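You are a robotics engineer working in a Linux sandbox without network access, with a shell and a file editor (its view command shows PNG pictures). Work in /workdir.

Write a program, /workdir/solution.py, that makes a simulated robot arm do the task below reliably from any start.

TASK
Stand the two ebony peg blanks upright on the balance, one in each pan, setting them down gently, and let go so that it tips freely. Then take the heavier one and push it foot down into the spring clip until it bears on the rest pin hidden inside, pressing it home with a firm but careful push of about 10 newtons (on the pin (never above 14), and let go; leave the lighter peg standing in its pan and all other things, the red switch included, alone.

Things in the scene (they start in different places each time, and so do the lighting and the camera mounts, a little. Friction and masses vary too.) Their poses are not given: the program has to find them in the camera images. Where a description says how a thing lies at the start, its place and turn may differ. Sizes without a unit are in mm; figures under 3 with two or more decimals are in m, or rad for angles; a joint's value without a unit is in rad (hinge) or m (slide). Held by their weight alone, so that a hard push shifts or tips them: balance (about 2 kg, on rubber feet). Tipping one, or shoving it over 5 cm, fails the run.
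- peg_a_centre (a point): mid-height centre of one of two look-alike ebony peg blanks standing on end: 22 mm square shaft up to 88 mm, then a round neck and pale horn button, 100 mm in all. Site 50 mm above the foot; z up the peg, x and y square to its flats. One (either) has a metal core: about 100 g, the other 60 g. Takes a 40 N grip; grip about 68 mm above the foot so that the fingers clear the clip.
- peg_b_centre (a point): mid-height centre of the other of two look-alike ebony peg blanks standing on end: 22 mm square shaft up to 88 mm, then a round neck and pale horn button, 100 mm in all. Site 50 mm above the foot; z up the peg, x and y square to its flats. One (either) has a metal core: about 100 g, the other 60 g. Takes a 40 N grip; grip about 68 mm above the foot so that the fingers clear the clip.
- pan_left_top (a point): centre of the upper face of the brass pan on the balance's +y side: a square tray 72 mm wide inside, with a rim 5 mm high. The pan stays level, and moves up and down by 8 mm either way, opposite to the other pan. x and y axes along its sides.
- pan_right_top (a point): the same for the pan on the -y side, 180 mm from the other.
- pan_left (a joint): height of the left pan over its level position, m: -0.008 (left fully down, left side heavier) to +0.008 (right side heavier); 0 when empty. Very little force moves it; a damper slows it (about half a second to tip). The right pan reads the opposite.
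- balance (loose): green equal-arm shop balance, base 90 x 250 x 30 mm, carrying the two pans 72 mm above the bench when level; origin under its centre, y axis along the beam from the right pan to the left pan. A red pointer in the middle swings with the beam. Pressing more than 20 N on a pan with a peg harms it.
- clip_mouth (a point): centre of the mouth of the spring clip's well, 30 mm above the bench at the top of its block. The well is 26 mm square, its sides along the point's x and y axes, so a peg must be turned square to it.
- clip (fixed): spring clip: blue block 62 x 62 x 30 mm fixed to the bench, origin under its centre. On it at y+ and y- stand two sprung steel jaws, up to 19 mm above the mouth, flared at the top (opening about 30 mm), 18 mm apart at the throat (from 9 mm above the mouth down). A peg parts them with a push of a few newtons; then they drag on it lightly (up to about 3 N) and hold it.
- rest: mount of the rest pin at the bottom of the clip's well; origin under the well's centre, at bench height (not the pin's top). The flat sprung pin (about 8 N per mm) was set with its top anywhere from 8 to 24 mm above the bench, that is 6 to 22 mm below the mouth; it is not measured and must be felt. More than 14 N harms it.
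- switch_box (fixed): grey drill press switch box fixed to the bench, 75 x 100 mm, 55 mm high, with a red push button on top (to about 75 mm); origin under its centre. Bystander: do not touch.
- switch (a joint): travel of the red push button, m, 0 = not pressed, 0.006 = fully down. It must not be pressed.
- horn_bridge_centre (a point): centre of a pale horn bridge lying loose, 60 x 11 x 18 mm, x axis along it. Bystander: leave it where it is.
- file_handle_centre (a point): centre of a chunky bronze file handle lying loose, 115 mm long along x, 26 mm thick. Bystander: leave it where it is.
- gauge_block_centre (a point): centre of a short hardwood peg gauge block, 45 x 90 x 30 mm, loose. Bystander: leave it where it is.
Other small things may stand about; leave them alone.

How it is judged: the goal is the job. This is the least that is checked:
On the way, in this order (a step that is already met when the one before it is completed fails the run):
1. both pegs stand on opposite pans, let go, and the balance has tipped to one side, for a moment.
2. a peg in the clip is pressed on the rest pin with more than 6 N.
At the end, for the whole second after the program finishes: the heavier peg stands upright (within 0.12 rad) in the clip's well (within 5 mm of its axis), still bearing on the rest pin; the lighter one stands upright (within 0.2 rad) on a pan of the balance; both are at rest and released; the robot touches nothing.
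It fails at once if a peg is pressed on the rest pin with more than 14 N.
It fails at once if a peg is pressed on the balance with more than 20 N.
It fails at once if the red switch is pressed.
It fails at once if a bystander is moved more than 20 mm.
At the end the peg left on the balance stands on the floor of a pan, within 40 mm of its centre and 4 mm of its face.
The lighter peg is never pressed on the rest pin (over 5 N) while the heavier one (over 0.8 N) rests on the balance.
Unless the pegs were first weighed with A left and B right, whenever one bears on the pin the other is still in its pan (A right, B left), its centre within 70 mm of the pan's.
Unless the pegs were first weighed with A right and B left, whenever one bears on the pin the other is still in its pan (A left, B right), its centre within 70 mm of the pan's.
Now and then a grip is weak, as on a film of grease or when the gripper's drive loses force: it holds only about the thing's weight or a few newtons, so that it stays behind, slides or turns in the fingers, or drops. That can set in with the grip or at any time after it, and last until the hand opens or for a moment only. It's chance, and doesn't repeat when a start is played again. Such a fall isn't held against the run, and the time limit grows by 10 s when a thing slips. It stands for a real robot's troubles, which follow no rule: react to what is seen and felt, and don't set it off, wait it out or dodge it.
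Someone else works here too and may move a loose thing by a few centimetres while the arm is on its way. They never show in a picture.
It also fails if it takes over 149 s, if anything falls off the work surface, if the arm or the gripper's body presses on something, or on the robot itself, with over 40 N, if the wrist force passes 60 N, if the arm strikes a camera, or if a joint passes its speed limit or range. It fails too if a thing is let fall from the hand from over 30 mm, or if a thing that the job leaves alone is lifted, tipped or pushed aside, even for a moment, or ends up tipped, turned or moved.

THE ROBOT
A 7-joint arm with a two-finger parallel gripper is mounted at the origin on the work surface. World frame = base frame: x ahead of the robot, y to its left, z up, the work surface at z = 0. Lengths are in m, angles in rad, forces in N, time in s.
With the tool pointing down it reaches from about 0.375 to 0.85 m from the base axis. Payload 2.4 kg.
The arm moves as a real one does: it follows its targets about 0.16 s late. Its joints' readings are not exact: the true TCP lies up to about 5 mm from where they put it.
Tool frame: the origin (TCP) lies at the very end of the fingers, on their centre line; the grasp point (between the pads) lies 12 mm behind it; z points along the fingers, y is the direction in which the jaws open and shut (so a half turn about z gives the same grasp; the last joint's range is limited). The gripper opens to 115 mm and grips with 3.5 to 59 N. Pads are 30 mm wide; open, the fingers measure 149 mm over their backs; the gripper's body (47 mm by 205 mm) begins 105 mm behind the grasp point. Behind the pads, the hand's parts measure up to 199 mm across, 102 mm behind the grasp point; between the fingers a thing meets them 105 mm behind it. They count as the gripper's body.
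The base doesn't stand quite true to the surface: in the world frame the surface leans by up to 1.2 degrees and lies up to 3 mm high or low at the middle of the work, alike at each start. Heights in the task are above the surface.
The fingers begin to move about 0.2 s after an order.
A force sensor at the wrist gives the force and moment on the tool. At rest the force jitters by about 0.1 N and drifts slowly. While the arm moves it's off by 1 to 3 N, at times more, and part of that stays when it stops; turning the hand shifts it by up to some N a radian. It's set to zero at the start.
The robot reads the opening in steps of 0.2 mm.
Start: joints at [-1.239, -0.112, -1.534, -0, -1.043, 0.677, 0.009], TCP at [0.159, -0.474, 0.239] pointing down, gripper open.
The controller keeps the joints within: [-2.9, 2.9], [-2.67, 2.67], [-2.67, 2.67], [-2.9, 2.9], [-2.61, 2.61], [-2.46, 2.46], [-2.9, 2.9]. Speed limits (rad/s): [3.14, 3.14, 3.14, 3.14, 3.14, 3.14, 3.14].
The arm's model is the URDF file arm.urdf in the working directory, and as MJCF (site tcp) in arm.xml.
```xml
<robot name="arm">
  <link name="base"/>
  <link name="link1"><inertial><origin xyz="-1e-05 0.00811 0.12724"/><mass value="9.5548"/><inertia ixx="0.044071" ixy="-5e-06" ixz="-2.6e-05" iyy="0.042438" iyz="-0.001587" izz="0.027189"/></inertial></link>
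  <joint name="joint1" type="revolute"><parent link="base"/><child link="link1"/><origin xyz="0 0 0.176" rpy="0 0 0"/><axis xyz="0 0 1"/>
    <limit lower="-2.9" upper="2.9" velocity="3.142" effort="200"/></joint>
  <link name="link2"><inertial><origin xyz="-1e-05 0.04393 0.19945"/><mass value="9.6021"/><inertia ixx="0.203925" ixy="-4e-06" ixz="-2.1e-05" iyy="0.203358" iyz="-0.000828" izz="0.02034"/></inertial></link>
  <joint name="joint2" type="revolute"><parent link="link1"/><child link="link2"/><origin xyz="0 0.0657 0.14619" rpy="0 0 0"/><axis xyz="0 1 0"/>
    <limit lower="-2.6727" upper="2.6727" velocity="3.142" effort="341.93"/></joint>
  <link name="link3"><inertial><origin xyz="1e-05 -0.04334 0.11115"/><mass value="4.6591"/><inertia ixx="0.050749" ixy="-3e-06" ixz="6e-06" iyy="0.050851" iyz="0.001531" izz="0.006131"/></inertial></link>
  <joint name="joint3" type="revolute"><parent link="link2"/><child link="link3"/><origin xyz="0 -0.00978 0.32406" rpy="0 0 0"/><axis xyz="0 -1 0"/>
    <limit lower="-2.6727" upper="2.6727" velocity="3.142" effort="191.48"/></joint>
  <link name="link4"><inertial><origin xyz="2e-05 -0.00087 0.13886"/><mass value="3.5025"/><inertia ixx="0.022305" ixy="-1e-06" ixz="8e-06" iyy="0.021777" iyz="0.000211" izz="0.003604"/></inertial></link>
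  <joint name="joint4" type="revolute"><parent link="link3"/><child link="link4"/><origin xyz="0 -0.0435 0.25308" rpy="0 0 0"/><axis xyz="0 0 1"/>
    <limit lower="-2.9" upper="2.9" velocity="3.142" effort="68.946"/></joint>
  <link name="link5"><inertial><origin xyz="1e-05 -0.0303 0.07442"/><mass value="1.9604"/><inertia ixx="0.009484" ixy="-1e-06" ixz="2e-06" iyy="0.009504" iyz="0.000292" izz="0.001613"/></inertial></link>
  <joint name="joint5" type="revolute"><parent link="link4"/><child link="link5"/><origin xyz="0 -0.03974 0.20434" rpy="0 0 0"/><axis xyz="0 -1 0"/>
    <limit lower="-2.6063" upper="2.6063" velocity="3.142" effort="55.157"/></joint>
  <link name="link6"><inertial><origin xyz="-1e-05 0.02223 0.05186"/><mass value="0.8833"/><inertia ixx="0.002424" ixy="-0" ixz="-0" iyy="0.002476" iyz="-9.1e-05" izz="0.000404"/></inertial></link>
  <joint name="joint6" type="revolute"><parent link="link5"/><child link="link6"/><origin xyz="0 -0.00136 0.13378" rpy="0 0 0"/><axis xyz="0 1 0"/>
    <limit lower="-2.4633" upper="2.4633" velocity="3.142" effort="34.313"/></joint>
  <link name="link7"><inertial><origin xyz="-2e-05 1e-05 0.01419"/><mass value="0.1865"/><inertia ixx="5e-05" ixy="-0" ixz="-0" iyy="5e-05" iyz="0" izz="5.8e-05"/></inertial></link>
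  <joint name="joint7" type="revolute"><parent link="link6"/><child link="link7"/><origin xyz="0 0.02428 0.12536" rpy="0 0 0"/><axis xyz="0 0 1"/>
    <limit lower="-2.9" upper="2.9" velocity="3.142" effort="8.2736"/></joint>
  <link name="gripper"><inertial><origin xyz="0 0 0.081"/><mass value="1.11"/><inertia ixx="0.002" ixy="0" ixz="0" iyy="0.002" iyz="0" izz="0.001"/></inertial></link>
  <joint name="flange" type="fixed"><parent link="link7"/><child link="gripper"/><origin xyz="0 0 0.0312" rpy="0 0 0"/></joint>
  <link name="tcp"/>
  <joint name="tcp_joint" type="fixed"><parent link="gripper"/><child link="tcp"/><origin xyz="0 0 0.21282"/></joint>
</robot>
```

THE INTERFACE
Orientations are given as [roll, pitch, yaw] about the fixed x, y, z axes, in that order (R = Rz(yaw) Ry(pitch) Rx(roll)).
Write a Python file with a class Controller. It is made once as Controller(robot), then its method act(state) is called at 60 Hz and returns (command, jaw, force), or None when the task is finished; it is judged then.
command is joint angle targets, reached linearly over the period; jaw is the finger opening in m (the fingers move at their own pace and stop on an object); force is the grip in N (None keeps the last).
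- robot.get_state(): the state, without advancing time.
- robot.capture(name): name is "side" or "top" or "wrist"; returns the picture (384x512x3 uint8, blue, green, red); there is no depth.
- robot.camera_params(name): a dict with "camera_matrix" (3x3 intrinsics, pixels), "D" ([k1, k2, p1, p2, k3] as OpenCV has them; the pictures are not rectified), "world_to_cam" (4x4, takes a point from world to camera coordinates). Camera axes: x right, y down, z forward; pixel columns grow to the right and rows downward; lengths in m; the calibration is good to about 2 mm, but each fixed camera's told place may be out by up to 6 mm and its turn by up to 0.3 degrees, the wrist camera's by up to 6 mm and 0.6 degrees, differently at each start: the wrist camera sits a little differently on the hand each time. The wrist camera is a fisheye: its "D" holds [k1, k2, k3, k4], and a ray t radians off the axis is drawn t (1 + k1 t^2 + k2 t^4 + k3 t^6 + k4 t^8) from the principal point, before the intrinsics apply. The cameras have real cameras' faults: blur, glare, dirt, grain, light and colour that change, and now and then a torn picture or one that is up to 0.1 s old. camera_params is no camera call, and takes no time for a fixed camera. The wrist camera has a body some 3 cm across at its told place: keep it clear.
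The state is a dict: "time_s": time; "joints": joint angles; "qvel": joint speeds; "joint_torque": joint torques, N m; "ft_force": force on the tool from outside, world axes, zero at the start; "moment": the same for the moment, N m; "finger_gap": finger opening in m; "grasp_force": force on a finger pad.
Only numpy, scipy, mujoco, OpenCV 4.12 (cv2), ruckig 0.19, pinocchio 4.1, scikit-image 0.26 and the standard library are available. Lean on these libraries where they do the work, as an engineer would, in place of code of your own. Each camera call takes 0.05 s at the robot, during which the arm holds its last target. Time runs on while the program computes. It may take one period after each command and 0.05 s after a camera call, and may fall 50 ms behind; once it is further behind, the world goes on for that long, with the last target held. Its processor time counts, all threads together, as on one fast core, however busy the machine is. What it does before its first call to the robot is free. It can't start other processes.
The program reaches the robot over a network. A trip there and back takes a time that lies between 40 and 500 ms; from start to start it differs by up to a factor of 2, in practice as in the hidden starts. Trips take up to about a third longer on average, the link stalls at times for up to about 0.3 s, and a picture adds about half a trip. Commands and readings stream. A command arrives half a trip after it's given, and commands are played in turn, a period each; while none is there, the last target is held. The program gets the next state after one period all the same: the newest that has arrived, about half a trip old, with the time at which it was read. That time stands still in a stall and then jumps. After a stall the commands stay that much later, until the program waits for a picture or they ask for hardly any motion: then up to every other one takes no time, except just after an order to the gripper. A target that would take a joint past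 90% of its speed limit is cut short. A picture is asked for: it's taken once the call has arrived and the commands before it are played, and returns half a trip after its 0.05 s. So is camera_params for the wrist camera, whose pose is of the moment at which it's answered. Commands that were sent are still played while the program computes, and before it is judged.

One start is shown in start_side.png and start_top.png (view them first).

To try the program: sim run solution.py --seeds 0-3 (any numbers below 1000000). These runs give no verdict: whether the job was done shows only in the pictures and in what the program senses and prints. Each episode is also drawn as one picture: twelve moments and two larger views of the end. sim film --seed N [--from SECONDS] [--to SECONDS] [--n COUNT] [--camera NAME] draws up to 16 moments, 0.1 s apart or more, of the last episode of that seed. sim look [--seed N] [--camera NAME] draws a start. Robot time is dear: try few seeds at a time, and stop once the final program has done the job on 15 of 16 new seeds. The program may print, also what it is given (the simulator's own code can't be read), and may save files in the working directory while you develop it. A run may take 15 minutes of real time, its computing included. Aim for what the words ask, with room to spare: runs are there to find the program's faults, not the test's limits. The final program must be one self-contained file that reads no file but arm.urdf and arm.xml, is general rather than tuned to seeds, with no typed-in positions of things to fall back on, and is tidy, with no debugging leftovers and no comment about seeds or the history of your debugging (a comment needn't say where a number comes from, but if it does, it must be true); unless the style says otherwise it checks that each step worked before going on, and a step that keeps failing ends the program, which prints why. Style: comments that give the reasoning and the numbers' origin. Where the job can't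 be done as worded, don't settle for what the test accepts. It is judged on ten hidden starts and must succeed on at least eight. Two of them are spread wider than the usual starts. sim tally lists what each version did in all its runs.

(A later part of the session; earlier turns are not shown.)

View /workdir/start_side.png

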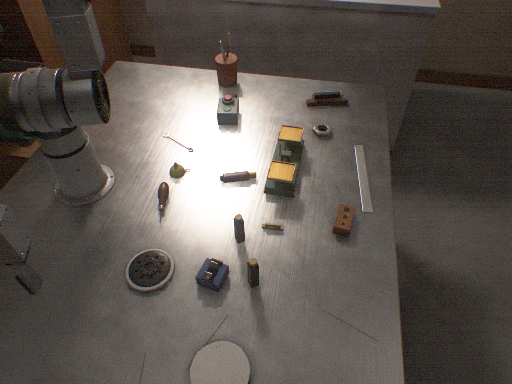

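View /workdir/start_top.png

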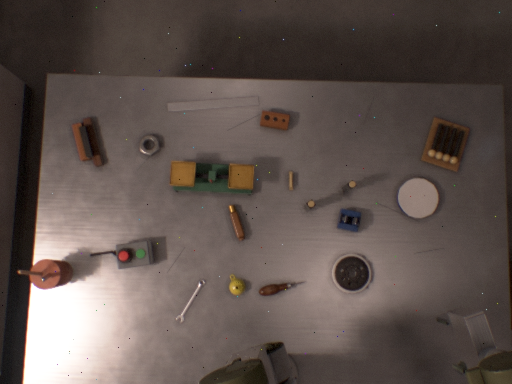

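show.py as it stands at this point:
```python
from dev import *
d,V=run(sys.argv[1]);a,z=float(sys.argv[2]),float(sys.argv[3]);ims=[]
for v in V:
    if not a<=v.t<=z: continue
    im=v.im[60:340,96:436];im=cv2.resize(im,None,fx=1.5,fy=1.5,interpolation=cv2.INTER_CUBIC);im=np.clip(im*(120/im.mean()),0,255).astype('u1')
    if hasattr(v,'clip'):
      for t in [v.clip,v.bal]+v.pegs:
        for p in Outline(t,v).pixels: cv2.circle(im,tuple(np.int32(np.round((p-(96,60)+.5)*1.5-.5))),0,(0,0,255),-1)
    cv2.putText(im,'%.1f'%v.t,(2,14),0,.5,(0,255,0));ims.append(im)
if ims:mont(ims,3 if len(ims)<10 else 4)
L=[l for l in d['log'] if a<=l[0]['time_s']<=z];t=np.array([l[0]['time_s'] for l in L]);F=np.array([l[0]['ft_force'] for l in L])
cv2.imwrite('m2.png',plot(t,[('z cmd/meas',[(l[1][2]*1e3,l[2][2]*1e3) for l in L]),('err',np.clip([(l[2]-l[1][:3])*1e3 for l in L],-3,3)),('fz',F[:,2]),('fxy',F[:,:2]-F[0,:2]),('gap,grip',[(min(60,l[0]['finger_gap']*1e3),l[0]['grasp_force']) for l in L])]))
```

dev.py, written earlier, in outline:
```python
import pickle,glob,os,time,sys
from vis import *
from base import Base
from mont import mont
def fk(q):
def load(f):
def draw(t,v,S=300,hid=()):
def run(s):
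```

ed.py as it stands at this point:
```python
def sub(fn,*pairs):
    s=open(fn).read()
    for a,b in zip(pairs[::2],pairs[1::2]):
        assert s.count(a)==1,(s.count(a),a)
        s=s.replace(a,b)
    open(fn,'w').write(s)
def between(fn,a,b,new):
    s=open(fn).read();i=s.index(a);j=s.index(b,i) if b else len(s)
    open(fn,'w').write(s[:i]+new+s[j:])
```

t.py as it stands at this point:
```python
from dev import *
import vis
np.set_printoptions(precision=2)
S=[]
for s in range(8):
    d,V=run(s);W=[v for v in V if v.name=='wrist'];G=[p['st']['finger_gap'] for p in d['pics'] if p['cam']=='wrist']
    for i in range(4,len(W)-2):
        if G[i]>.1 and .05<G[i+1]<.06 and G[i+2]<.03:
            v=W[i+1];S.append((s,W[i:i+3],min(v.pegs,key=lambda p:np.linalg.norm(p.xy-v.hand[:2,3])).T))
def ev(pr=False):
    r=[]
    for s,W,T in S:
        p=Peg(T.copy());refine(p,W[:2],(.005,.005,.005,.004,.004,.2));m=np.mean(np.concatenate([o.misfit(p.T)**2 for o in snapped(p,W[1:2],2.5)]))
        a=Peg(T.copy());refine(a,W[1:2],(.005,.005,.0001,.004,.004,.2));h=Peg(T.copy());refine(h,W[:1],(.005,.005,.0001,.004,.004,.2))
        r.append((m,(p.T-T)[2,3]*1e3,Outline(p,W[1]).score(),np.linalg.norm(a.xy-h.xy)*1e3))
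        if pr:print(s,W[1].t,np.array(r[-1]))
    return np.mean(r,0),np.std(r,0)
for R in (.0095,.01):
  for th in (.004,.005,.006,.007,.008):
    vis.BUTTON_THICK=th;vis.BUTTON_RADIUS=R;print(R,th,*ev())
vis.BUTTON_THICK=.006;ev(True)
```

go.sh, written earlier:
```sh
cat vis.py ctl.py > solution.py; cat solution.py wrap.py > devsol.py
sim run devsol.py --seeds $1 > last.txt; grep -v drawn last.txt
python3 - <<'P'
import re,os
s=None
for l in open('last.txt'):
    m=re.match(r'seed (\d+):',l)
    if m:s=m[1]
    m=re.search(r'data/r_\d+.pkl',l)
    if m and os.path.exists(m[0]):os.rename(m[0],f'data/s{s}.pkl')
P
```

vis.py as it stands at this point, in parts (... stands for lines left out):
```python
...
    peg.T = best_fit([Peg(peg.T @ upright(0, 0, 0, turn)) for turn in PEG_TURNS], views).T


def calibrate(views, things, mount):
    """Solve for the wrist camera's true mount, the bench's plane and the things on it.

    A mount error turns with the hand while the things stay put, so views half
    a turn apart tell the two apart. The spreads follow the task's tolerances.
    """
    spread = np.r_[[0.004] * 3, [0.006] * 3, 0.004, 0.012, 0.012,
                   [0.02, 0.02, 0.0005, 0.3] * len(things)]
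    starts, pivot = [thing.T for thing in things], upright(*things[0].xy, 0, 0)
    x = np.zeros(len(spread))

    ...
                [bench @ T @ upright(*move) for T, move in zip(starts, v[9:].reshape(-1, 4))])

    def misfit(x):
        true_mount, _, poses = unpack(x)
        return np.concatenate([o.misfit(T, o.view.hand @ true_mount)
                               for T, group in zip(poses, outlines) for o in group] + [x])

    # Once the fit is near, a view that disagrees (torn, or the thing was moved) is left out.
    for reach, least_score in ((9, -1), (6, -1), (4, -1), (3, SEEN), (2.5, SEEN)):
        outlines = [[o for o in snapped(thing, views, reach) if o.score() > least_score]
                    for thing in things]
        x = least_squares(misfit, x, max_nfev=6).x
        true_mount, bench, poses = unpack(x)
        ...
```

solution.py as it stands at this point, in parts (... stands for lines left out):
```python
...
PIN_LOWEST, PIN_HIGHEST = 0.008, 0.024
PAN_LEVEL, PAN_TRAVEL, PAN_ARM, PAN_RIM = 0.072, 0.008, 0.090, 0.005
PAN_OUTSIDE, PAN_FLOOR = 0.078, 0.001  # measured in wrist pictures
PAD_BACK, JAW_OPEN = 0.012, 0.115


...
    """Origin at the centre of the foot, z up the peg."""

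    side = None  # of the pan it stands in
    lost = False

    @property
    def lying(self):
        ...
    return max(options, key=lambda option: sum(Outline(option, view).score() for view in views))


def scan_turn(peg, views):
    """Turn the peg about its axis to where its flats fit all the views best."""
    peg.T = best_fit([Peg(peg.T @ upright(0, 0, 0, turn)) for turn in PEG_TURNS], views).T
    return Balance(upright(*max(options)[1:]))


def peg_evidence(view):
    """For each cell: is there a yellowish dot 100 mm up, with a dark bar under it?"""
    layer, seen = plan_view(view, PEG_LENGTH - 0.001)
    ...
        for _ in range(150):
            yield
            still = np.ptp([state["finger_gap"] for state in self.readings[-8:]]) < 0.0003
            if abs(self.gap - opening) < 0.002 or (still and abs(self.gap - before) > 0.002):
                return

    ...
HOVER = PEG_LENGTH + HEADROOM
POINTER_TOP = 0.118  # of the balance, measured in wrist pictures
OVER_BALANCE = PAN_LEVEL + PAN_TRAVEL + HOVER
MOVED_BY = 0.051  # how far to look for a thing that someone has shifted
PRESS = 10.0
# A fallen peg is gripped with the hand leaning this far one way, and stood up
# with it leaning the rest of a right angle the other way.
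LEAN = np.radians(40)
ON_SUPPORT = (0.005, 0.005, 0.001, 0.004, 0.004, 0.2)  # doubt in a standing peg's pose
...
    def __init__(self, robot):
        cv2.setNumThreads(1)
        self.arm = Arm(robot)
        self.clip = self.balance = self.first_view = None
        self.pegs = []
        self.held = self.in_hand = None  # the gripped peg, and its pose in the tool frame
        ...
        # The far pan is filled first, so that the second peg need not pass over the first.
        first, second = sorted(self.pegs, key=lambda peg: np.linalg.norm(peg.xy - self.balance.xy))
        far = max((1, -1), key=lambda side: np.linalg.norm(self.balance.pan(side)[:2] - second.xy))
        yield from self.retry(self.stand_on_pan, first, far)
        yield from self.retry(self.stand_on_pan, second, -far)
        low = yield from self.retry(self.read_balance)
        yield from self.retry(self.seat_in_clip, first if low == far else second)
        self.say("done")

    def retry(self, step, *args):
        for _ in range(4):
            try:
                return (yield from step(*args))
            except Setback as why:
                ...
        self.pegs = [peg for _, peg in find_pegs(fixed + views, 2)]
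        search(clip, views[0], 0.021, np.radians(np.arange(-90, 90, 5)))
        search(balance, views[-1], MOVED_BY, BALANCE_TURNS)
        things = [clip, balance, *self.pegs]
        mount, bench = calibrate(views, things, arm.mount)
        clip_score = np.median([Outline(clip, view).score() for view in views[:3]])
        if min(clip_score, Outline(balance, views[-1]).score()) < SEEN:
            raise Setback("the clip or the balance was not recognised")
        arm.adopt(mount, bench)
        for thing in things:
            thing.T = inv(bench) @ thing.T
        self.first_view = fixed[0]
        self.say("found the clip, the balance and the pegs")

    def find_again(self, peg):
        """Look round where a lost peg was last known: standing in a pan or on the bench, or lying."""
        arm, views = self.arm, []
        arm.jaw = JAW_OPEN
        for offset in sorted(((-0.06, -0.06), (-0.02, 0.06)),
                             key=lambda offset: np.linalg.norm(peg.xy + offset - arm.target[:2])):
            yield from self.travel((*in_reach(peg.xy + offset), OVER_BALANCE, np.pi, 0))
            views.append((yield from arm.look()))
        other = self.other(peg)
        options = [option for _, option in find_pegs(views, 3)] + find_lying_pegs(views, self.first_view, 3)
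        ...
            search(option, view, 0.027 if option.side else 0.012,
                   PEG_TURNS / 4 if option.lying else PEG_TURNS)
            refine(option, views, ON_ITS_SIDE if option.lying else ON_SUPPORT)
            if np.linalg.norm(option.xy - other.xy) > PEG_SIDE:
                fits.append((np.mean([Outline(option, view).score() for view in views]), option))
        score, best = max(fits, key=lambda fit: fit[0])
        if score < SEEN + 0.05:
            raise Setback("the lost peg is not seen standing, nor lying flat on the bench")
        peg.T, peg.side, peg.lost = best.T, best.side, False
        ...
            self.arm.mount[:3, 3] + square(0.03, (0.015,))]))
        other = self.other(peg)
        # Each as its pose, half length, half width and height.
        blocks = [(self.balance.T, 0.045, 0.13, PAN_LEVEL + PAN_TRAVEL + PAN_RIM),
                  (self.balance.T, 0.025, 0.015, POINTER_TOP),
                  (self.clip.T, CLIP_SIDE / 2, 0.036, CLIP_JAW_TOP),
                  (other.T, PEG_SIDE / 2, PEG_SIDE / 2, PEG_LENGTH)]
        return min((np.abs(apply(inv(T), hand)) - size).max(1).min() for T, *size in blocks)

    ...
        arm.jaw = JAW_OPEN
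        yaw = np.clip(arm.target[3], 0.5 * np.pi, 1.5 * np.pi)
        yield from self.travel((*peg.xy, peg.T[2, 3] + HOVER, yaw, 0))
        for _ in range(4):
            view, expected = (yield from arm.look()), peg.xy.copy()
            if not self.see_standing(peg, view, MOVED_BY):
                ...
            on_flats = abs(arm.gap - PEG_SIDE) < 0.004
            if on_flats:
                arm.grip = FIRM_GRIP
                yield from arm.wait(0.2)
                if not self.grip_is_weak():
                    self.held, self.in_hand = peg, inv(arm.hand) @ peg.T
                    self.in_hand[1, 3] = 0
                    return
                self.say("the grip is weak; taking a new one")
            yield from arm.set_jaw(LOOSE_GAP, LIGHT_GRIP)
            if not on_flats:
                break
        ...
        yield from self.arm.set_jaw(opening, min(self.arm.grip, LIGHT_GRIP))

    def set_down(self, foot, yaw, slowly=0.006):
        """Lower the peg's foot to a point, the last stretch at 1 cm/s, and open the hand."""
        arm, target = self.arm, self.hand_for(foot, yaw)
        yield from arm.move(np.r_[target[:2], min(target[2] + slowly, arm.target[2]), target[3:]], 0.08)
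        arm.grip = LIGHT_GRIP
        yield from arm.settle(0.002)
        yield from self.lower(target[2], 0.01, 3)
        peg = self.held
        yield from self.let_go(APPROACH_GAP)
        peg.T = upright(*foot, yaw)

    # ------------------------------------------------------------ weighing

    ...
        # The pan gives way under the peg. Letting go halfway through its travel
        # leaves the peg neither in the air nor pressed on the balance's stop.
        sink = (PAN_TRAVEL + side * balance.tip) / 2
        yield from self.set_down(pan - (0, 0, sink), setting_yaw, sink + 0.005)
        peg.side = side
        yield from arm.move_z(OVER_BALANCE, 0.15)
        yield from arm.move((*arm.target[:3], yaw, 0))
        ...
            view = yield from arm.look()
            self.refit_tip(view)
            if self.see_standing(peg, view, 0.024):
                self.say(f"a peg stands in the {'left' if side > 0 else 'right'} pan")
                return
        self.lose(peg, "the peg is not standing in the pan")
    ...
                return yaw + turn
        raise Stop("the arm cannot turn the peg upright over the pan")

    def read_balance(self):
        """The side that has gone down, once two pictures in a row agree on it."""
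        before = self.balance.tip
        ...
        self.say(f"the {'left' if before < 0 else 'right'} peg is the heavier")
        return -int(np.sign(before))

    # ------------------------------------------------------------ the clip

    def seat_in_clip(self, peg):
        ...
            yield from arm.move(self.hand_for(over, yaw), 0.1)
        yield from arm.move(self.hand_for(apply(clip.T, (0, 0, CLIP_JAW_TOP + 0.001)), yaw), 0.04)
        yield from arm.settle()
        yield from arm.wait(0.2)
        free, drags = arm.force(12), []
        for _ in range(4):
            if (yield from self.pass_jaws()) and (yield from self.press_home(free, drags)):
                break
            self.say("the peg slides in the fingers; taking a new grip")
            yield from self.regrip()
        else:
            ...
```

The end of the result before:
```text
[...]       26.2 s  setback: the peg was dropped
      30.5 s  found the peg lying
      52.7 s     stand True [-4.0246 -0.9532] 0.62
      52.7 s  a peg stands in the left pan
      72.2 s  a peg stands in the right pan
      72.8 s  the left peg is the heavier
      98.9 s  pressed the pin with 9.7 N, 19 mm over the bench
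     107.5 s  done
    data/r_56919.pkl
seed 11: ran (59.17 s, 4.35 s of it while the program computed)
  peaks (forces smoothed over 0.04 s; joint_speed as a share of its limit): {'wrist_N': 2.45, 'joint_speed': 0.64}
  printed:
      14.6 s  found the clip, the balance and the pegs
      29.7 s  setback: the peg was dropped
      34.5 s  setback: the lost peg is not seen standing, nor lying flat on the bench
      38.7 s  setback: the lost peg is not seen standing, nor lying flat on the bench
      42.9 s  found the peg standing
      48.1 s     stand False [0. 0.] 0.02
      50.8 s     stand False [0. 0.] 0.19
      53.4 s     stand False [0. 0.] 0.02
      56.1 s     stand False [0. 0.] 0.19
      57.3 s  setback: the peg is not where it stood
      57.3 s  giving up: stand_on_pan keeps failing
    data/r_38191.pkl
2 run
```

```bash
cd /workdir; python3 show.py 11 29 44; cp m.png m3.png; sim film --seed 10 --from 30 --to 52 --n 16; cat > cal.py <<'E'
from dev import *
np.set_printoptions(precision=2,suppress=True)
for s in map(int,sys.argv[1:]):
    d,V=run(s);P=d['pics'];M=P[0]['mount'];W=[]
    F=[View(p['im'],p['p'],inv(p['p']['world_to_cam'])) for p in P[:2]]
    for p in P[2:6]:H=fk(p['st']['joints']);W.append(View(p['im'],p['p'],H@M,H,.115))
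    c=find_clip(F);B=find_balance(F);G=[p for _,p in find_pegs(F+W,2)]
    search(c,W[0],.021,np.radians(np.arange(-90,90,5)));search(B,W[-1],.051,BALANCE_TURNS)
    try:M2,S=calibrate([(c,W),(B,W[-1:])]+[(g,W) for g in G],M)
    except TypeError:M2,S=calibrate(W,[c,B]+G,M)
    ys=[]
    for p in P[6:]:
        if p['cam']=='wrist' and .02<p['st']['finger_gap']<.024 and len(ys)<4:
            v=View(p['im'],p['p'],M2,np.eye(4),.022);g=Peg(pose((0,0,.056),(np.pi,0,0)));refine(g,[v],(.003,.003,.001,.001,.01,.01),(),(5,4,2.5));ys.append(g.T[1,3]*1e3)
    r=[]
    for v in W[:3]:k=Clip(c.T.copy());refine(k,[v],(.003,.003,1e-5,1e-5,1e-5,.02));r.append(np.linalg.norm(k.xy-c.xy)*1e3)
    print(s,'lean',np.degrees(S[:2,2]),'z',round(apply(S,(.55,-.1,0))[2]*1e3,1),'dM',(M2-M)[:3,3]*1e3,np.degrees(cv2.Rodrigues((inv(M)@M2)[:3,:3])[0].ravel()),'held y',np.array(ys),'clip res',np.array(r))
E
python3 cal.py $(seq 0 11)
```

View /workdir/m3.png

```text
picture: /workdir/pics/part_0_10.png
0 lean [-1.17  0.62] z -1.2 dM [-3.34  3.13  2.11] [-0.06  0.57  0.21] held y [0.41 0.4  0.42 0.33] clip res [0.34 0.45 0.03]
1 lean [-0.61 -0.01] z 0.5 dM [-1.48 -5.62  2.  ] [ 0.11 -0.13 -0.01] held y [-0.47 -0.44 -0.31 -0.18] clip res [0.4  0.34 0.21]
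2 lean [-0.37  0.08] z 0.3 dM [-5.05  0.16  0.15] [-0.16 -0.16 -0.44] held y [0.03 0.02 0.13 0.14] clip res [0.06 0.09 0.18]
3 lean [0.1  0.04] z 2.2 dM [0.64 0.51 2.16] [-0.01  0.28 -0.13] held y [ 0.05 -0.05  0.12  0.23] clip res [0.17 0.41 0.08]
4 lean [-0.74  0.05] z -2.3 dM [ 3.15 -1.64 -1.65] [ 0.35 -0.18  0.29] held y [-0.09  0.03  0.1   0.33] clip res [0.66 0.4  0.26]
5 lean [-0.38  0.25] z -0.7 dM [ 5.83  2.42 -0.59] [ 0.27  0.27 -0.32] held y [0.28 0.48 0.43 0.34] clip res [0.02 0.51 0.48]
6 lean [-0.45 -0.2 ] z 2.8 dM [-0.25  1.05  2.22] [0.09 0.02 0.17] held y [-0.33 -0.68  0.    0.05] clip res [0.49 0.18 0.15]
7 lean [-0.49  0.22] z 0.9 dM [ 1.39 -3.55  1.91] [ 0.37 -0.34  0.09] held y [-0.06 -0.12  0.01  0.  ] clip res [0.47 0.45 0.27]
8 lean [-1.02 -0.21] z -2.2 dM [-3.84 -8.01 -0.81] [-0.23 -1.02  1.05] held y [-0.83 -1.2  -1.21 -1.35] clip res [0.18 4.09 0.35]
9 lean [-0.82  0.07] z 1.3 dM [0.68 2.01 1.65] [-0.12 -0.03 -0.1 ] held y [0.   0.1  0.16 0.15] clip res [0.27 0.32 0.22]
10 lean [-0.32 -0.01] z -0.5 dM [-4.03 -4.89 -0.51] [-0.16  0.04  0.21] held y [-0.11 -1.31 -0.26 -0.32] clip res [0.56 0.33 0.18]
11 lean [-0.36  0.34] z -1.0 dM [-4.2   0.64  0.23] [ 0.   -0.36 -0.42] held y [-0.03] clip res [0.19 0.39 0.19]
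```

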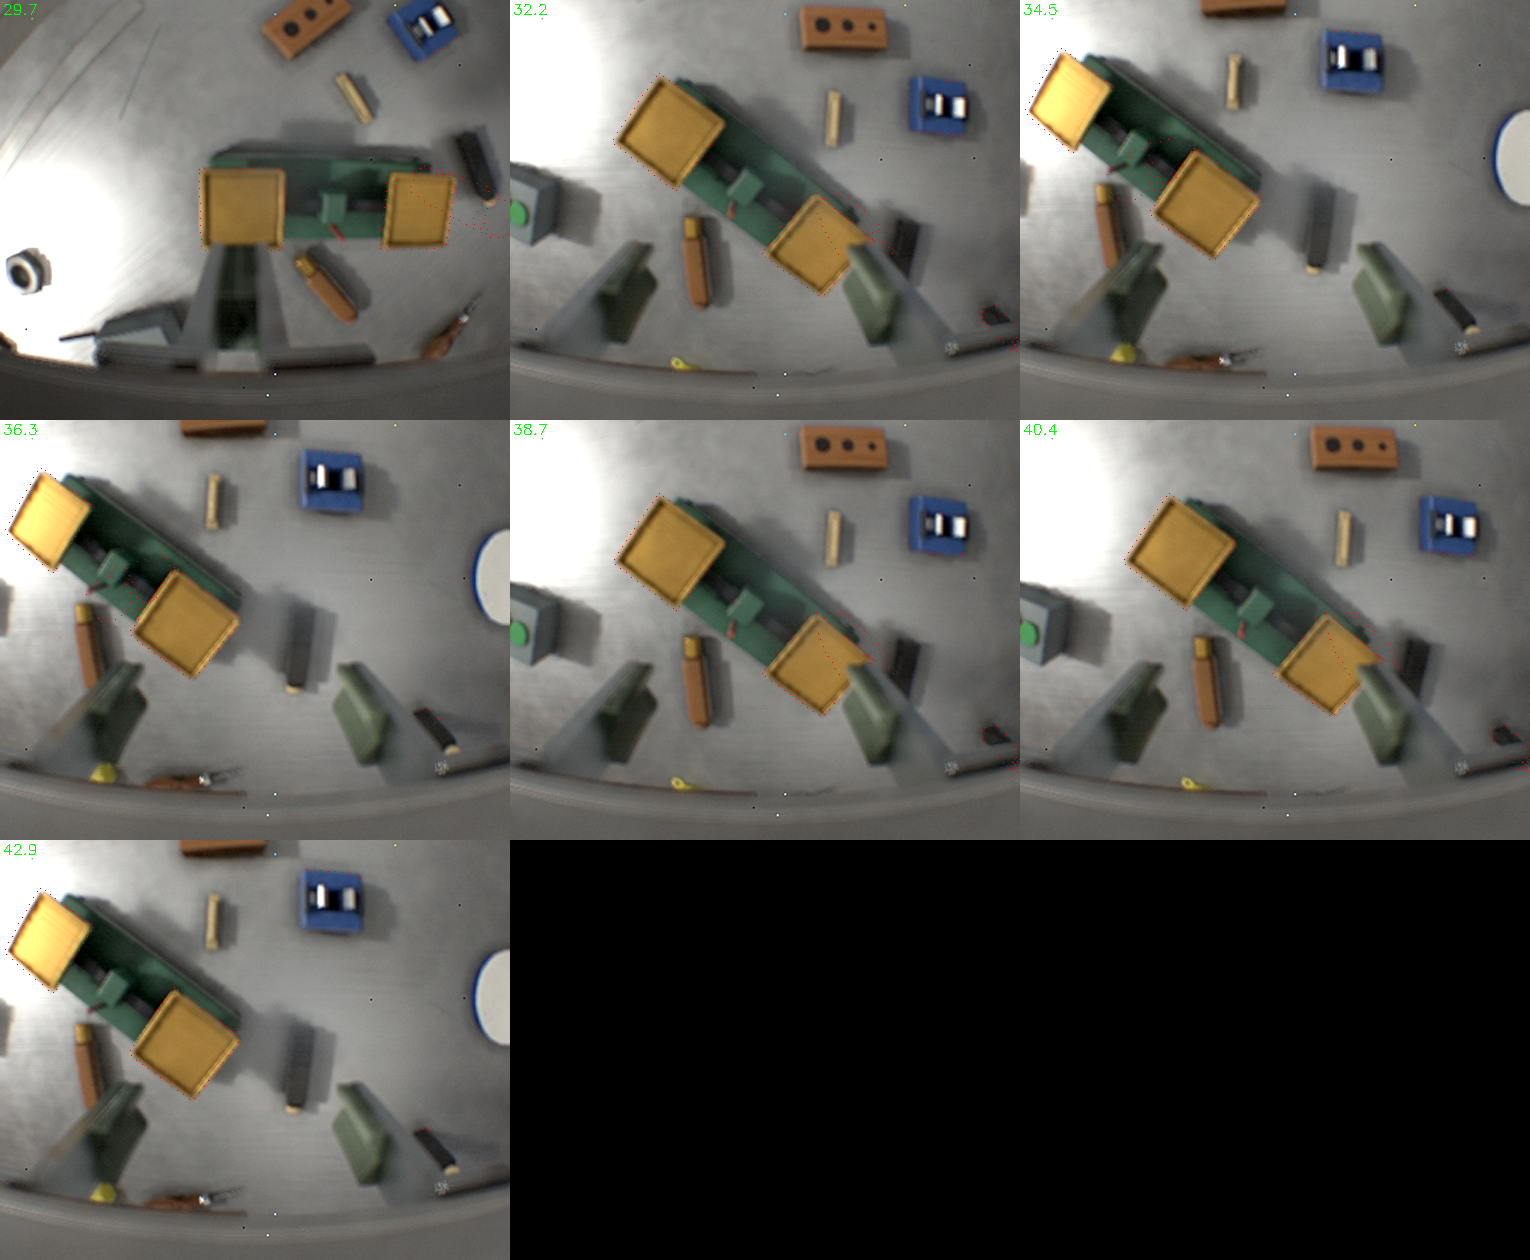

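```bash
cd /workdir; python3 - <<'E'
from ed import *
sub('vis.py','def calibrate(views, things, mount):','def calibrate(sightings, mount):',
'''    a turn apart tell the two apart. The spreads follow the task's tolerances.
    """
''','''    a turn apart tell the two apart. The spreads follow the task's tolerances.
    sightings pairs each thing with its views; the first, the clip, has them all.
    """
    things, views = [thing for thing, _ in sightings], sightings[0][1]
''','''o.misfit(T, o.view.hand @ true_mount)
                               for T, group in zip(poses, outlines) for o in group] + [x])''',
'''o.misfit(T, o.view.hand @ true_mount) * (2 if T is poses[0] else 1)
                               for T, group in zip(poses, outlines) for o in group] + [x])''',
'''        true_mount, _, poses = unpack(x)
''','''        # The clip counts double: its edges are the sharpest, and nobody can move it.
        true_mount, _, poses = unpack(x)
''',
'''snapped(thing, views, reach) if o.score() > least_score]
                    for thing in things]''','''snapped(thing, seen_in, reach) if o.score() > least_score]
                    for thing, seen_in in sightings]''')
sub('ctl.py','''        things = [clip, balance, *self.pegs]
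        mount, bench = calibrate(views, things, arm.mount)
''','''        # Someone may shift the balance as the arm nears it, so only its last view counts.
        sightings = [(clip, views), (balance, views[-1:])] + [(peg, views) for peg in self.pegs]
        mount, bench = calibrate(sightings, arm.mount)
''','for thing in things:','for thing, _ in sightings:',
'''            if abs(self.gap - opening) < 0.002 or (still and abs(self.gap - before) > 0.002):''',
'''            if abs(self.gap - opening) < 0.002 or (still and before - self.gap > 0.004):''',
'''        arm, views = self.arm, []
        arm.jaw = JAW_OPEN
        for offset in sorted(((-0.06, -0.06), (-0.02, 0.06)),
                             key=lambda offset: np.linalg.norm(peg.xy + offset - arm.target[:2])):
''','''        arm, views = self.arm, []
        yield from arm.move_z(max(arm.target[2], OVER_BALANCE))
        arm.jaw = EMPTY_GAP  # shut fingers hide the least
        for offset in sorted(((-0.02, -0.08), (-0.11, 0), (-0.02, 0.08)),
                             key=lambda offset: abs(peg.xy[1] + offset[1] - arm.target[1])):
''')
E
python3 cal.py $(seq 0 11); cat > t.py <<'E'
from dev import *
np.set_printoptions(precision=3)
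ims=[]
for s,ts in ((11,(29.7,32.2,34.5)),(10,(26.2,28.5,30.5))):
    d,V=run(s);W=[min(V,key=lambda v:abs(v.t-t)) for t in ts]
    for o in [p for _,p in find_pegs(W,3)]+find_lying_pegs(W,V[0],3):
        a=o.xy.copy();view=max(W,key=lambda v:len(Outline(o,v).pixels));search(o,view,.012,PEG_TURNS/4 if o.lying else PEG_TURNS)
        refine(o,W,(0.001,0.005,0.005,0.2,0.004,0.004) if o.lying else (.005,.005,.001,.004,.004,.2));print(s,o.lying,a,o.xy,np.array([Outline(o,v).score() for v in W]),[len(Outline(o,v).pixels) for v in W]);ims.append(draw(o,view,200))
mont(ims,9)
E
python3 t.py;  python3 show.py 9 70 82 2>/dev/null; cp m2.png m4.png; python3 t.py >/dev/null
```

View /workdir/m.png

View /workdir/m4.png

View /workdir/pics/part_0_10.png

```text
0 lean [-1.04  0.28] z -1.0 dM [-3.31  1.28  1.11] [0.02 0.25 0.19] held y [-0.16 -0.13 -0.21 -0.27] clip res [0.22 0.19 0.26]
1 lean [-0.42  0.07] z 0.6 dM [-2.68 -5.04  1.75] [-0.07 -0.04  0.12] held y [-0.26 -0.15 -0.05  0.14] clip res [0.39 0.18 0.12]
2 lean [-0.35  0.14] z 0.2 dM [-5.26 -0.05  0.12] [-0.2  -0.2  -0.39] held y [0.03 0.01 0.1  0.11] clip res [0.05 0.14 0.17]
3 lean [ 0.06 -0.06] z 2.3 dM [1.12 0.21 1.99] [ 0.09  0.23 -0.13] held y [-0.05 -0.15  0.    0.08] clip res [0.11 0.27 0.14]
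4 lean [-0.65 -0.21] z -2.4 dM [ 3.6  -2.41 -2.4 ] [ 0.47 -0.27  0.19] held y [-0.48 -0.33 -0.32 -0.11] clip res [0.11 0.29 0.35]
5 lean [-0.46  0.21] z -0.6 dM [ 4.09  1.71 -0.39] [-0.1   0.16 -0.34] held y [0.04 0.16 0.12 0.1 ] clip res [0.34 0.41 0.26]
6 lean [-0.62 -0.15] z 2.3 dM [0.45 0.6  2.07] [ 0.23 -0.02  0.08] held y [-0.65 -0.9  -0.28 -0.25] clip res [0.16 0.14 0.03]
7 lean [-0.39  0.09] z 0.9 dM [ 0.43 -3.78  1.64] [ 0.23 -0.36  0.07] held y [-0.18 -0.33 -0.07 -0.19] clip res [0.05 0.21 0.1 ]
8 lean [-1.02 -0.15] z -0.8 dM [-4.12 -3.42  0.73] [-0.45 -0.28 -0.37] held y [ 0.14 -0.05 -0.09 -0.19] clip res [0.16 0.13 0.16]
9 lean [-0.75  0.02] z 1.2 dM [-0.    2.06  1.52] [-0.22 -0.02 -0.13] held y [0.04 0.23 0.15 0.15] clip res [0.22 0.14 0.21]
10 lean [-0.56 -0.17] z -0.9 dM [-2.93 -5.64 -1.31] [ 0.08 -0.08  0.09] held y [-0.37 -1.53 -0.57 -0.59] clip res [0.2  0.07 0.09]
11 lean [-0.33  0.24] z -1.2 dM [-4.73 -0.41 -0.19] [-0.04 -0.55 -0.35] held y [-0.16] clip res [0.08 0.15 0.09]
11 False [ 0.369 -0.353] [ 0.364 -0.354] [0.786 0.487 0.   ] [32, 31, 4]
11 False [ 0.345 -0.404] [ 0.341 -0.385] [0.503 0.162 0.   ] [26, 18, 2]
11 False [0.312 0.568] [0.307 0.58 ] [0.    0.413 0.226] [0, 7, 14]
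11 True [ 0.515 -0.173] [ 0.513 -0.178] [0.603 0.734 0.528] [38, 14, 43]
11 True [ 0.415 -0.173] [ 0.415 -0.172] [0.493 0.404 0.407] [38, 28, 43]
11 True [ 0.545 -0.378] [ 0.531 -0.404] [0.455 0.435 0.315] [38, 36, 41]
11 True [ 0.637 -0.418] [ 0.628 -0.446] [0.44  0.41  0.334] [35, 34, 38]
11 True [ 0.619 -0.402] [ 0.631 -0.423] [0.44  0.415 0.31 ] [38, 38, 43]
11 True [ 0.521 -0.382] [ 0.512 -0.407] [0.419 0.409 0.358] [38, 38, 42]
10 False [ 0.48  -0.242] [ 0.471 -0.243] [0.8   0.801 0.   ] [32, 6, 0]
10 False [ 0.426 -0.296] [ 0.435 -0.302] [0.443 0.218 0.   ] [14, 19, 0]
10 False [ 0.585 -0.077] [ 0.58  -0.068] [0.379 0.44  0.359] [35, 28, 30]
10 True [ 0.625 -0.163] [ 0.621 -0.17 ] [0.765 0.772 0.605] [38, 20, 46]
10 True [ 0.545 -0.105] [ 0.549 -0.116] [0.533 0.521 0.498] [36, 39, 49]
10 True [0.53  0.291] [0.53  0.279] [0.317 0.57  0.298] [37, 12, 33]
10 True [0.52  0.191] [0.522 0.183] [0.541 0.513 0.504] [21, 26, 32]
10 True [ 0.512 -0.234] [ 0.505 -0.21 ] [0.384 0.449 0.362] [34, 41, 40]
10 True [ 0.604 -0.274] [ 0.589 -0.293] [0.522 0.565 0.392] [34, 43, 23]
```

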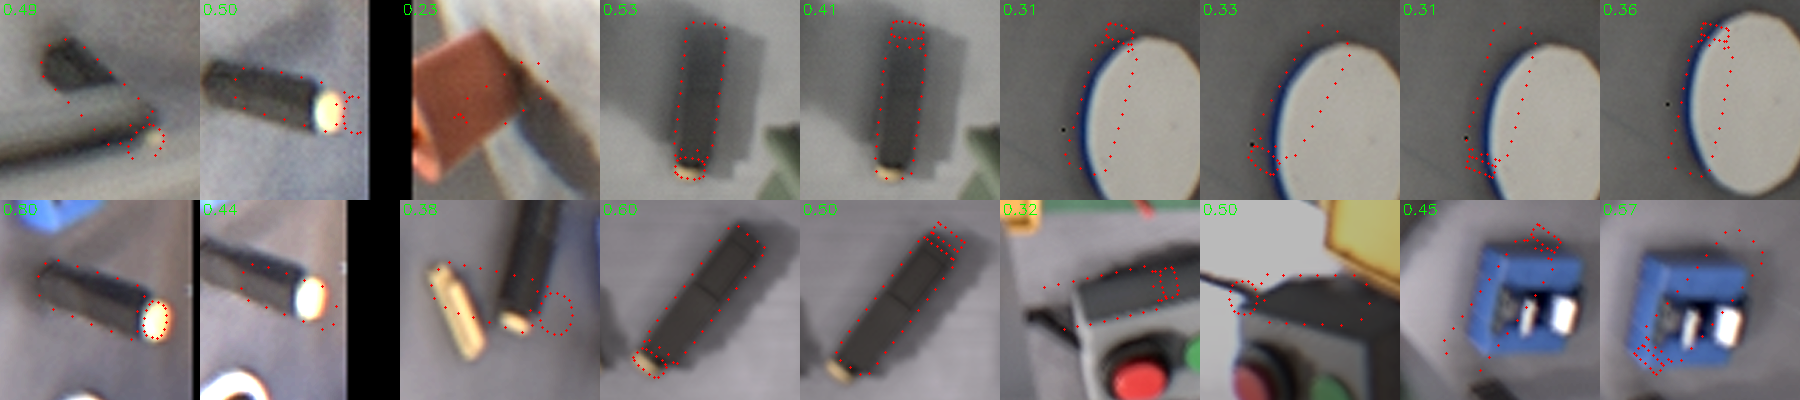

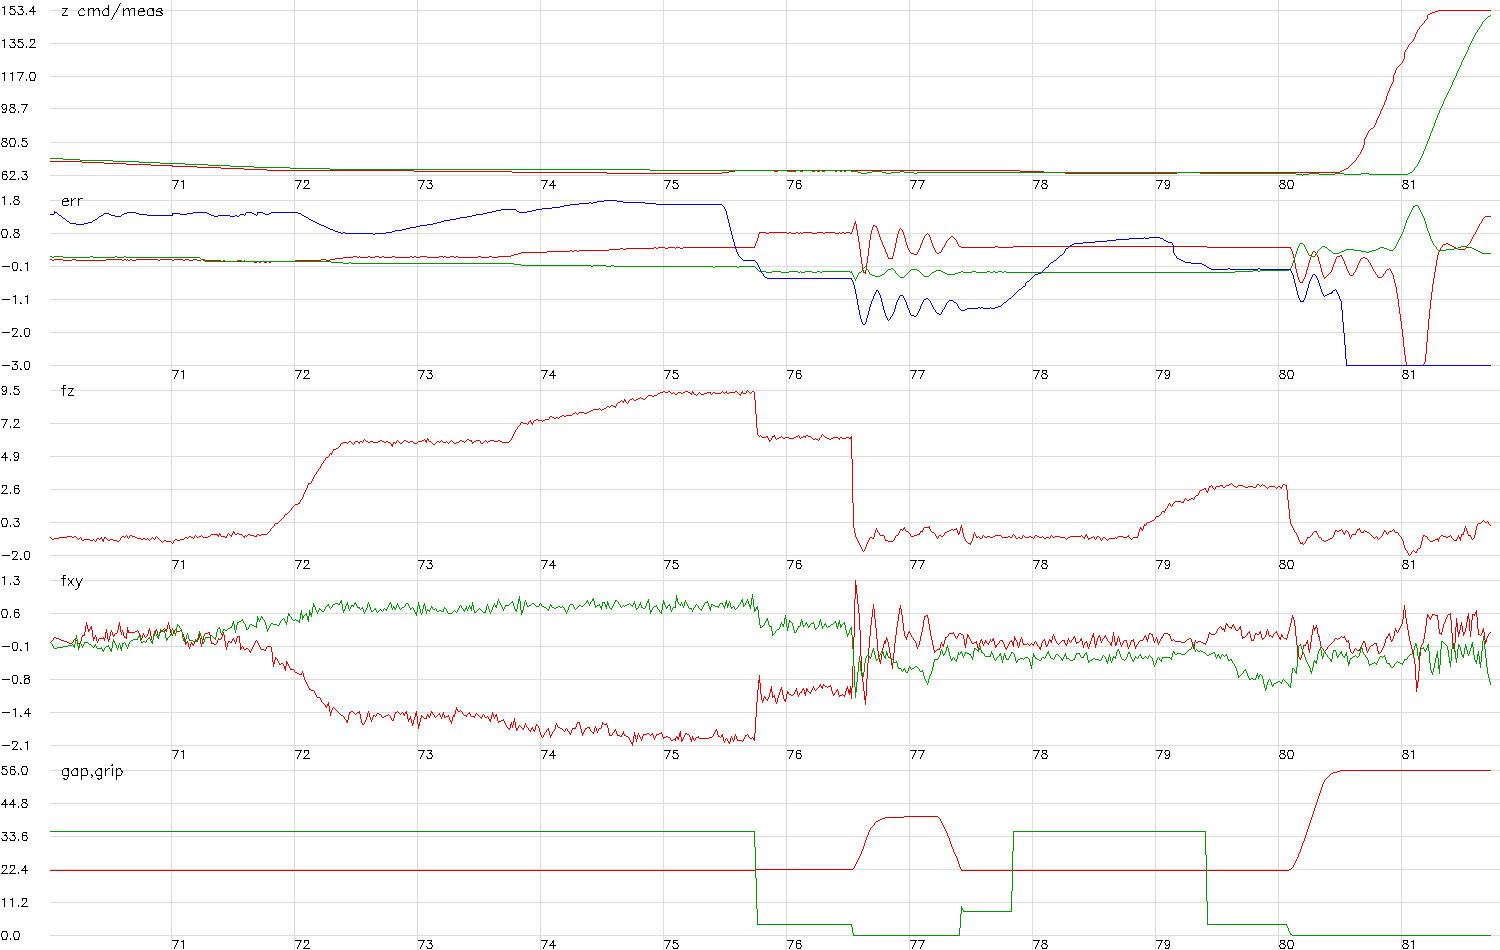

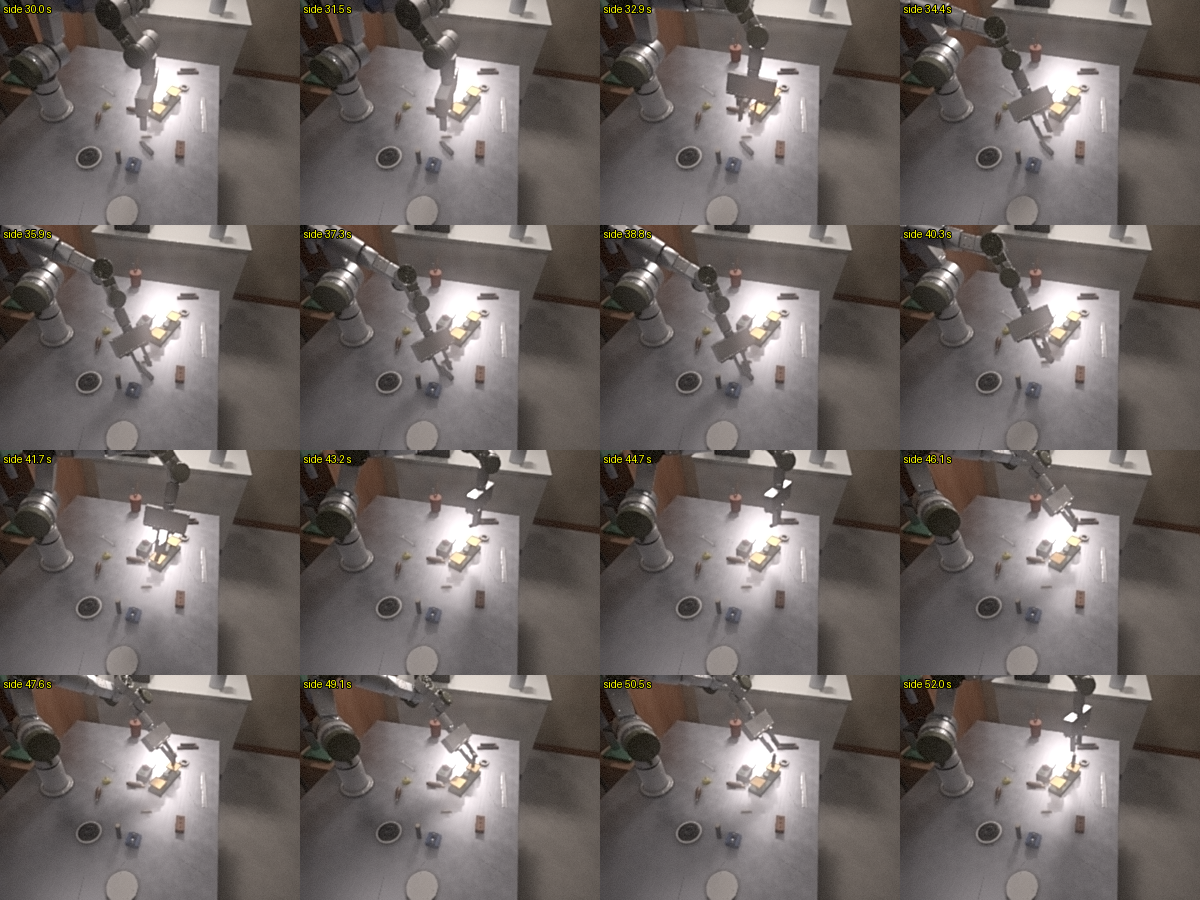

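```bash
cd /workdir; python3 - <<'E'
from ed import *
sub('vis.py','''def peg_evidence(''','''def find_switch(view):
    """Where the red button is: the spot least green for its yellowness, which rules out wood."""
    red = -plan_view(view, SWITCH_TOP)[0] @ (GREEN + 0.7 * YELLOW)
    return upright(*peak_of(cv2.blur(red, (7, 7)))[1], 0, 0)


def peg_evidence(''','PAD_BACK, JAW_OPEN','SWITCH_TOP = 0.075\nPAD_BACK, JAW_OPEN',
'''def scan_turn(''','''def has_button(peg, views):
    """Whether the peg's head end is yellower than its shaft, unlike most dark bars."""
    points = apply(peg.T, [[(0, 0, PEG_LENGTH - BUTTON_THICK / 2), (0, 0, 0.6 * PEG_SHAFT)]])
    head, shaft = np.mean([view.colours(view.project(points))[0] @ YELLOW for view in views], 0)
    return head - shaft > 0.08 and head > 0.05


def scan_turn(''')
between('ctl.py','''            if np.linalg.norm(option.xy - other.xy) > PEG_SIDE:''','''        if score < SEEN + 0.05''','''            middle = apply(inv(self.balance.T) @ option.T, (0, 0, PEG_LENGTH / 2))
            in_balance = np.all(np.abs(middle) < (*BALANCE_HALF, PAN_LEVEL))
            if not in_balance and np.linalg.norm(option.xy - other.xy) > PEG_SIDE and has_button(option, views):
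                fits.append((np.median([Outline(option, view).score() for view in views]), option))
        score, best = max(fits, key=lambda fit: fit[0], default=(0, None))
''')
sub('ctl.py','(self.balance.T, 0.045, 0.13, PAN','(self.balance.T, *BALANCE_HALF, PAN',
'MOVED_BY =','BALANCE_HALF = (0.045, 0.13)  # of its footprint, pans included\nMOVED_BY =',
'''                  (other.T, PEG_SIDE''','''                  (self.switch, 0.05, 0.07, SWITCH_TOP),
                  (other.T, PEG_SIDE''','self.clip = self.balance = self.first_view','self.clip = self.balance = self.switch = self.first_view',
'self.first_view = fixed[0]','self.first_view, self.switch = fixed[0], find_switch(fixed[0])',
'''        yield from self.set_down(pan - (0, 0, sink), setting_yaw, sink + 0.005)
''','''        peg.weight = yield from self.set_down(pan - (0, 0, sink), setting_yaw, sink + 0.005)
''','''and open the hand."""''','''and let go; return the weight shed."""''',
'''        yield from self.lower(target[2], 0.01, 3)
        peg = self.held
        yield from self.let_go(APPROACH_GAP)
        peg.T = upright(*foot, yaw)
''','''        yield from arm.wait(0.2)
        peg, hanging = self.held, arm.force(10)
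        yield from self.lower(target[2], 0.01, 3)
        yield from self.let_go(APPROACH_GAP)
        peg.T = upright(*foot, yaw)
        return arm.force(10) - hanging
''','''f"a peg stands in the {'left' if side > 0 else 'right'} pan"''','''f"a peg stands in the {SIDE_NAMES[side]} pan; the wrist felt {peg.weight:.1f} N of it"''',
'PRESS = 10.0\n','PRESS = 10.0\nSIDE_NAMES = {1: "left", -1: "right"}\n',
'''        for _ in range(4):
            try:''','''        for _ in range(6):
            try:''')
sub('vis.py','''    lost = False
''','''    weight = None  # as the wrist felt it, good to about 0.2 N
    lost = False
''')
between('ctl.py','        yield from self.retry(self.stand_on_pan, first','        self.say("done")','''        heavier = yield from self.retry(self.weigh, {far: first, -far: second})
        yield from self.retry(self.seat_in_clip, heavier)
''')
between('ctl.py','    def read_balance','    # ------------------------------------------------------------ the clip','''    def weigh(self, pegs):
        """Stand each peg in its pan (pegs maps side to peg) and return the one that sinks."""
        arm, balance = self.arm, self.balance
        for side, peg in pegs.items():
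            if peg.side != side:
                yield from self.stand_on_pan(peg, side)
        # The balance decides, once two pictures agree. If the wrist's rough feel
        # of the weights does not bear it out, the second is taken from the other end.
        tip, low = balance.tip, -1 if balance.tip > 0 else 1
        if pegs[low].weight < pegs[-low].weight + 0.1:
            end = max(pegs.values(), key=lambda peg: np.linalg.norm(peg.xy - arm.target[:2]))
            yield from self.travel((*end.xy, *arm.target[2:]))
        view = yield from arm.look()
        self.refit_tip(view)
        if tip == 0 or balance.tip != tip:
            raise Setback("the balance has not come to rest on one side")
        for peg in pegs.values():
            if not self.see_standing(peg, view, 0.009):
                yield from self.hover_over(peg)
        self.say(f"the balance has tipped to the {SIDE_NAMES[low]}")
        return pegs[low]

''')
E
cat vis.py ctl.py > solution.py; cat > t.py <<'E'
from dev import *
import solution as S
np.set_printoptions(precision=2)
for s in range(12):
    d,V=run(s);T=find_switch(V[0]);p=V[0].project(apply(T,(0,0,.075))).round().astype(int)
    print(s,T[:2,3],V[0].im[p[1],p[0]],np.array([a for a,_ in find_pegs(V[:2],3)]),np.array([a for a,_ in find_pegs(V[:6],3)]))
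class A(S.Arm):
    def __init__(s):pass
    def aim(s,t):s.target=np.array(t)
a=A();rng=np.random.default_rng(0);bad=0
for i in range(40000):
    a.target=rng.uniform(0,1,5);t=a.target+rng.normal(size=5)*10.**rng.integers(-18,0,5)*rng.integers(0,2,5)
    try: next(a.move(t,rng.choice([.0007,.01,.05,.3])),None)
    except Exception as e: bad+=1;last=(t-a.target,e)
print(bad, bad and last)
E
python3 t.py
cat > jawslip.py <<'E'
def _fault(s,o):
    # development only: no hold at all from just over the jaws until the program opens
    if o is None: return o
    n=getattr(s,'nd',0)
    if n==0 and s.held and np.linalg.norm(s.held.xy-s.clip.xy)<.01 and s.foot_height()<.048: s.nd=n=1
    if n==1 and o[1]>.03: s.nd=n=2
    return (o[0],.023,o[2]) if n==1 else o
Controller.fault=_fault
E
cat > grease.py <<'E'
def _fault(s,o):
    # development only: a feeble hold inside the clip, hidden from the pad force
    if o is None: return o
    n=getattr(s,'nd',0)
    if n==0 and s.held and np.linalg.norm(s.held.xy-s.clip.xy)<.01 and s.foot_height()<.034: s.nd=n=1
    if n==1 and o[1]>.03: s.nd=n=2
    return (o[0],.023,3.5) if n==1 else o
Controller.fault=_fault
Controller.grip_is_weak=lambda s:getattr(s,'nd',0)!=1 and _C.grip_is_weak(s)
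E
bash go.sh 12 jawslip.py; bash go.sh 13 grease.py; bash go.sh 11 drop.py
```

```text
0 [ 0.6  -0.26] [108  68  53] [0.58 0.5  0.26] [0.82 0.63 0.28]
1 [0.53 0.44] [ 61  60 173] [0.51 0.47 0.32] [0.66 0.65 0.37]
2 [ 0.5  -0.16] [68 36 35] [0.57 0.51 0.31] [0.65 0.63 0.35]
3 [ 0.59 -0.3 ] [101  63  51] [0.55 0.47 0.34] [0.68 0.61 0.34]
4 [0.5  0.21] [ 54  57 178] [0.48 0.42 0.31] [0.72 0.61 0.3 ]
5 [0.55 0.23] [ 90  82 207] [0.51 0.49 0.32] [0.63 0.61 0.44]
6 [0.55 0.23] [ 58  59 182] [0.56 0.49 0.27] [0.76 0.6  0.32]
7 [ 0.65 -0.16] [104  69  53] [0.52 0.45 0.3 ] [0.77 0.66 0.31]
8 [0.4  0.32] [ 37  37 130] [0.58 0.51 0.27] [0.73 0.63 0.28]
9 [ 0.55 -0.13] [149  93  77] [0.53 0.49 0.33] [0.73 0.61 0.46]
10 [0.49 0.23] [ 66  65 194] [0.52 0.51 0.3 ] [0.9  0.63 0.34]
11 [ 0.66 -0.18] [179 133 114] [0.53 0.46 0.25] [0.73 0.63 0.28]
0 0
seed 12: ran (95.43 s, 2.19 s of it while the program computed)
  peaks (forces smoothed over 0.04 s; joint_speed as a share of its limit): {'wrist_N': 9.54, 'joint_speed': 0.65}
  printed:
      12.9 s  found the clip, the balance and the pegs
      32.2 s  a peg stands in the left pan; the wrist felt 1.0 N of it
      52.5 s  a peg stands in the right pan; the wrist felt 0.7 N of it
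      53.2 s  the balance has tipped to the left
      70.9 s  the peg slides in the fingers; taking a new grip
      86.0 s  pressed the pin with 10.3 N, 20 mm over the bench
      93.8 s  done
    data/r_90835.pkl
1 run
seed 13: ran (106.85 s, 2.55 s of it while the program computed)
  peaks (forces smoothed over 0.04 s; joint_speed as a share of its limit): {'wrist_N': 10.26, 'joint_speed': 0.65}; upsets: ['balance was moved 32 mm at 11.5 s']
  printed:
      13.1 s  found the clip, the balance and the pegs
      33.8 s  a peg stands in the left pan; the wrist felt 1.2 N of it
      54.8 s  a peg stands in the right pan; the wrist felt 0.5 N of it
      55.6 s  the balance has tipped to the left
      88.7 s  the peg slides in the fingers; taking a new grip
      97.5 s  pressed the pin with 10.6 N, 25 mm over the bench
     105.2 s  done
    data/r_19179.pkl
1 run
seed 11: ran (138.08 s, 3.84 s of it while the program computed)
  peaks (forces smoothed over 0.04 s; joint_speed as a share of its limit): {'wrist_N': 9.36, 'joint_speed': 0.65}
  printed:
      14.6 s  found the clip, the balance and the pegs
      25.9 s     hold slip 0.4 [-0.2629 -0.3212 55.4574] tilt -0.1 sc 0.44 gap 0.0218 f 35.0
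      30.4 s  setback: the peg was dropped
      37.6 s  found the peg lying
      62.1 s     stand True [-4.0461 -0.4246] 0.59
      62.1 s  a peg stands in the left pan; the wrist felt 0.9 N of it
      84.8 s  a peg stands in the right pan; the wrist felt 0.8 N of it
      85.8 s     stand True [-0.0462 -3.6178] 0.67
      85.8 s  the balance has tipped to the left
     119.9 s  pressed the pin with 10.0 N, 12 mm over the bench
     136.3 s  done
    data/r_38191.pkl
1 run
```

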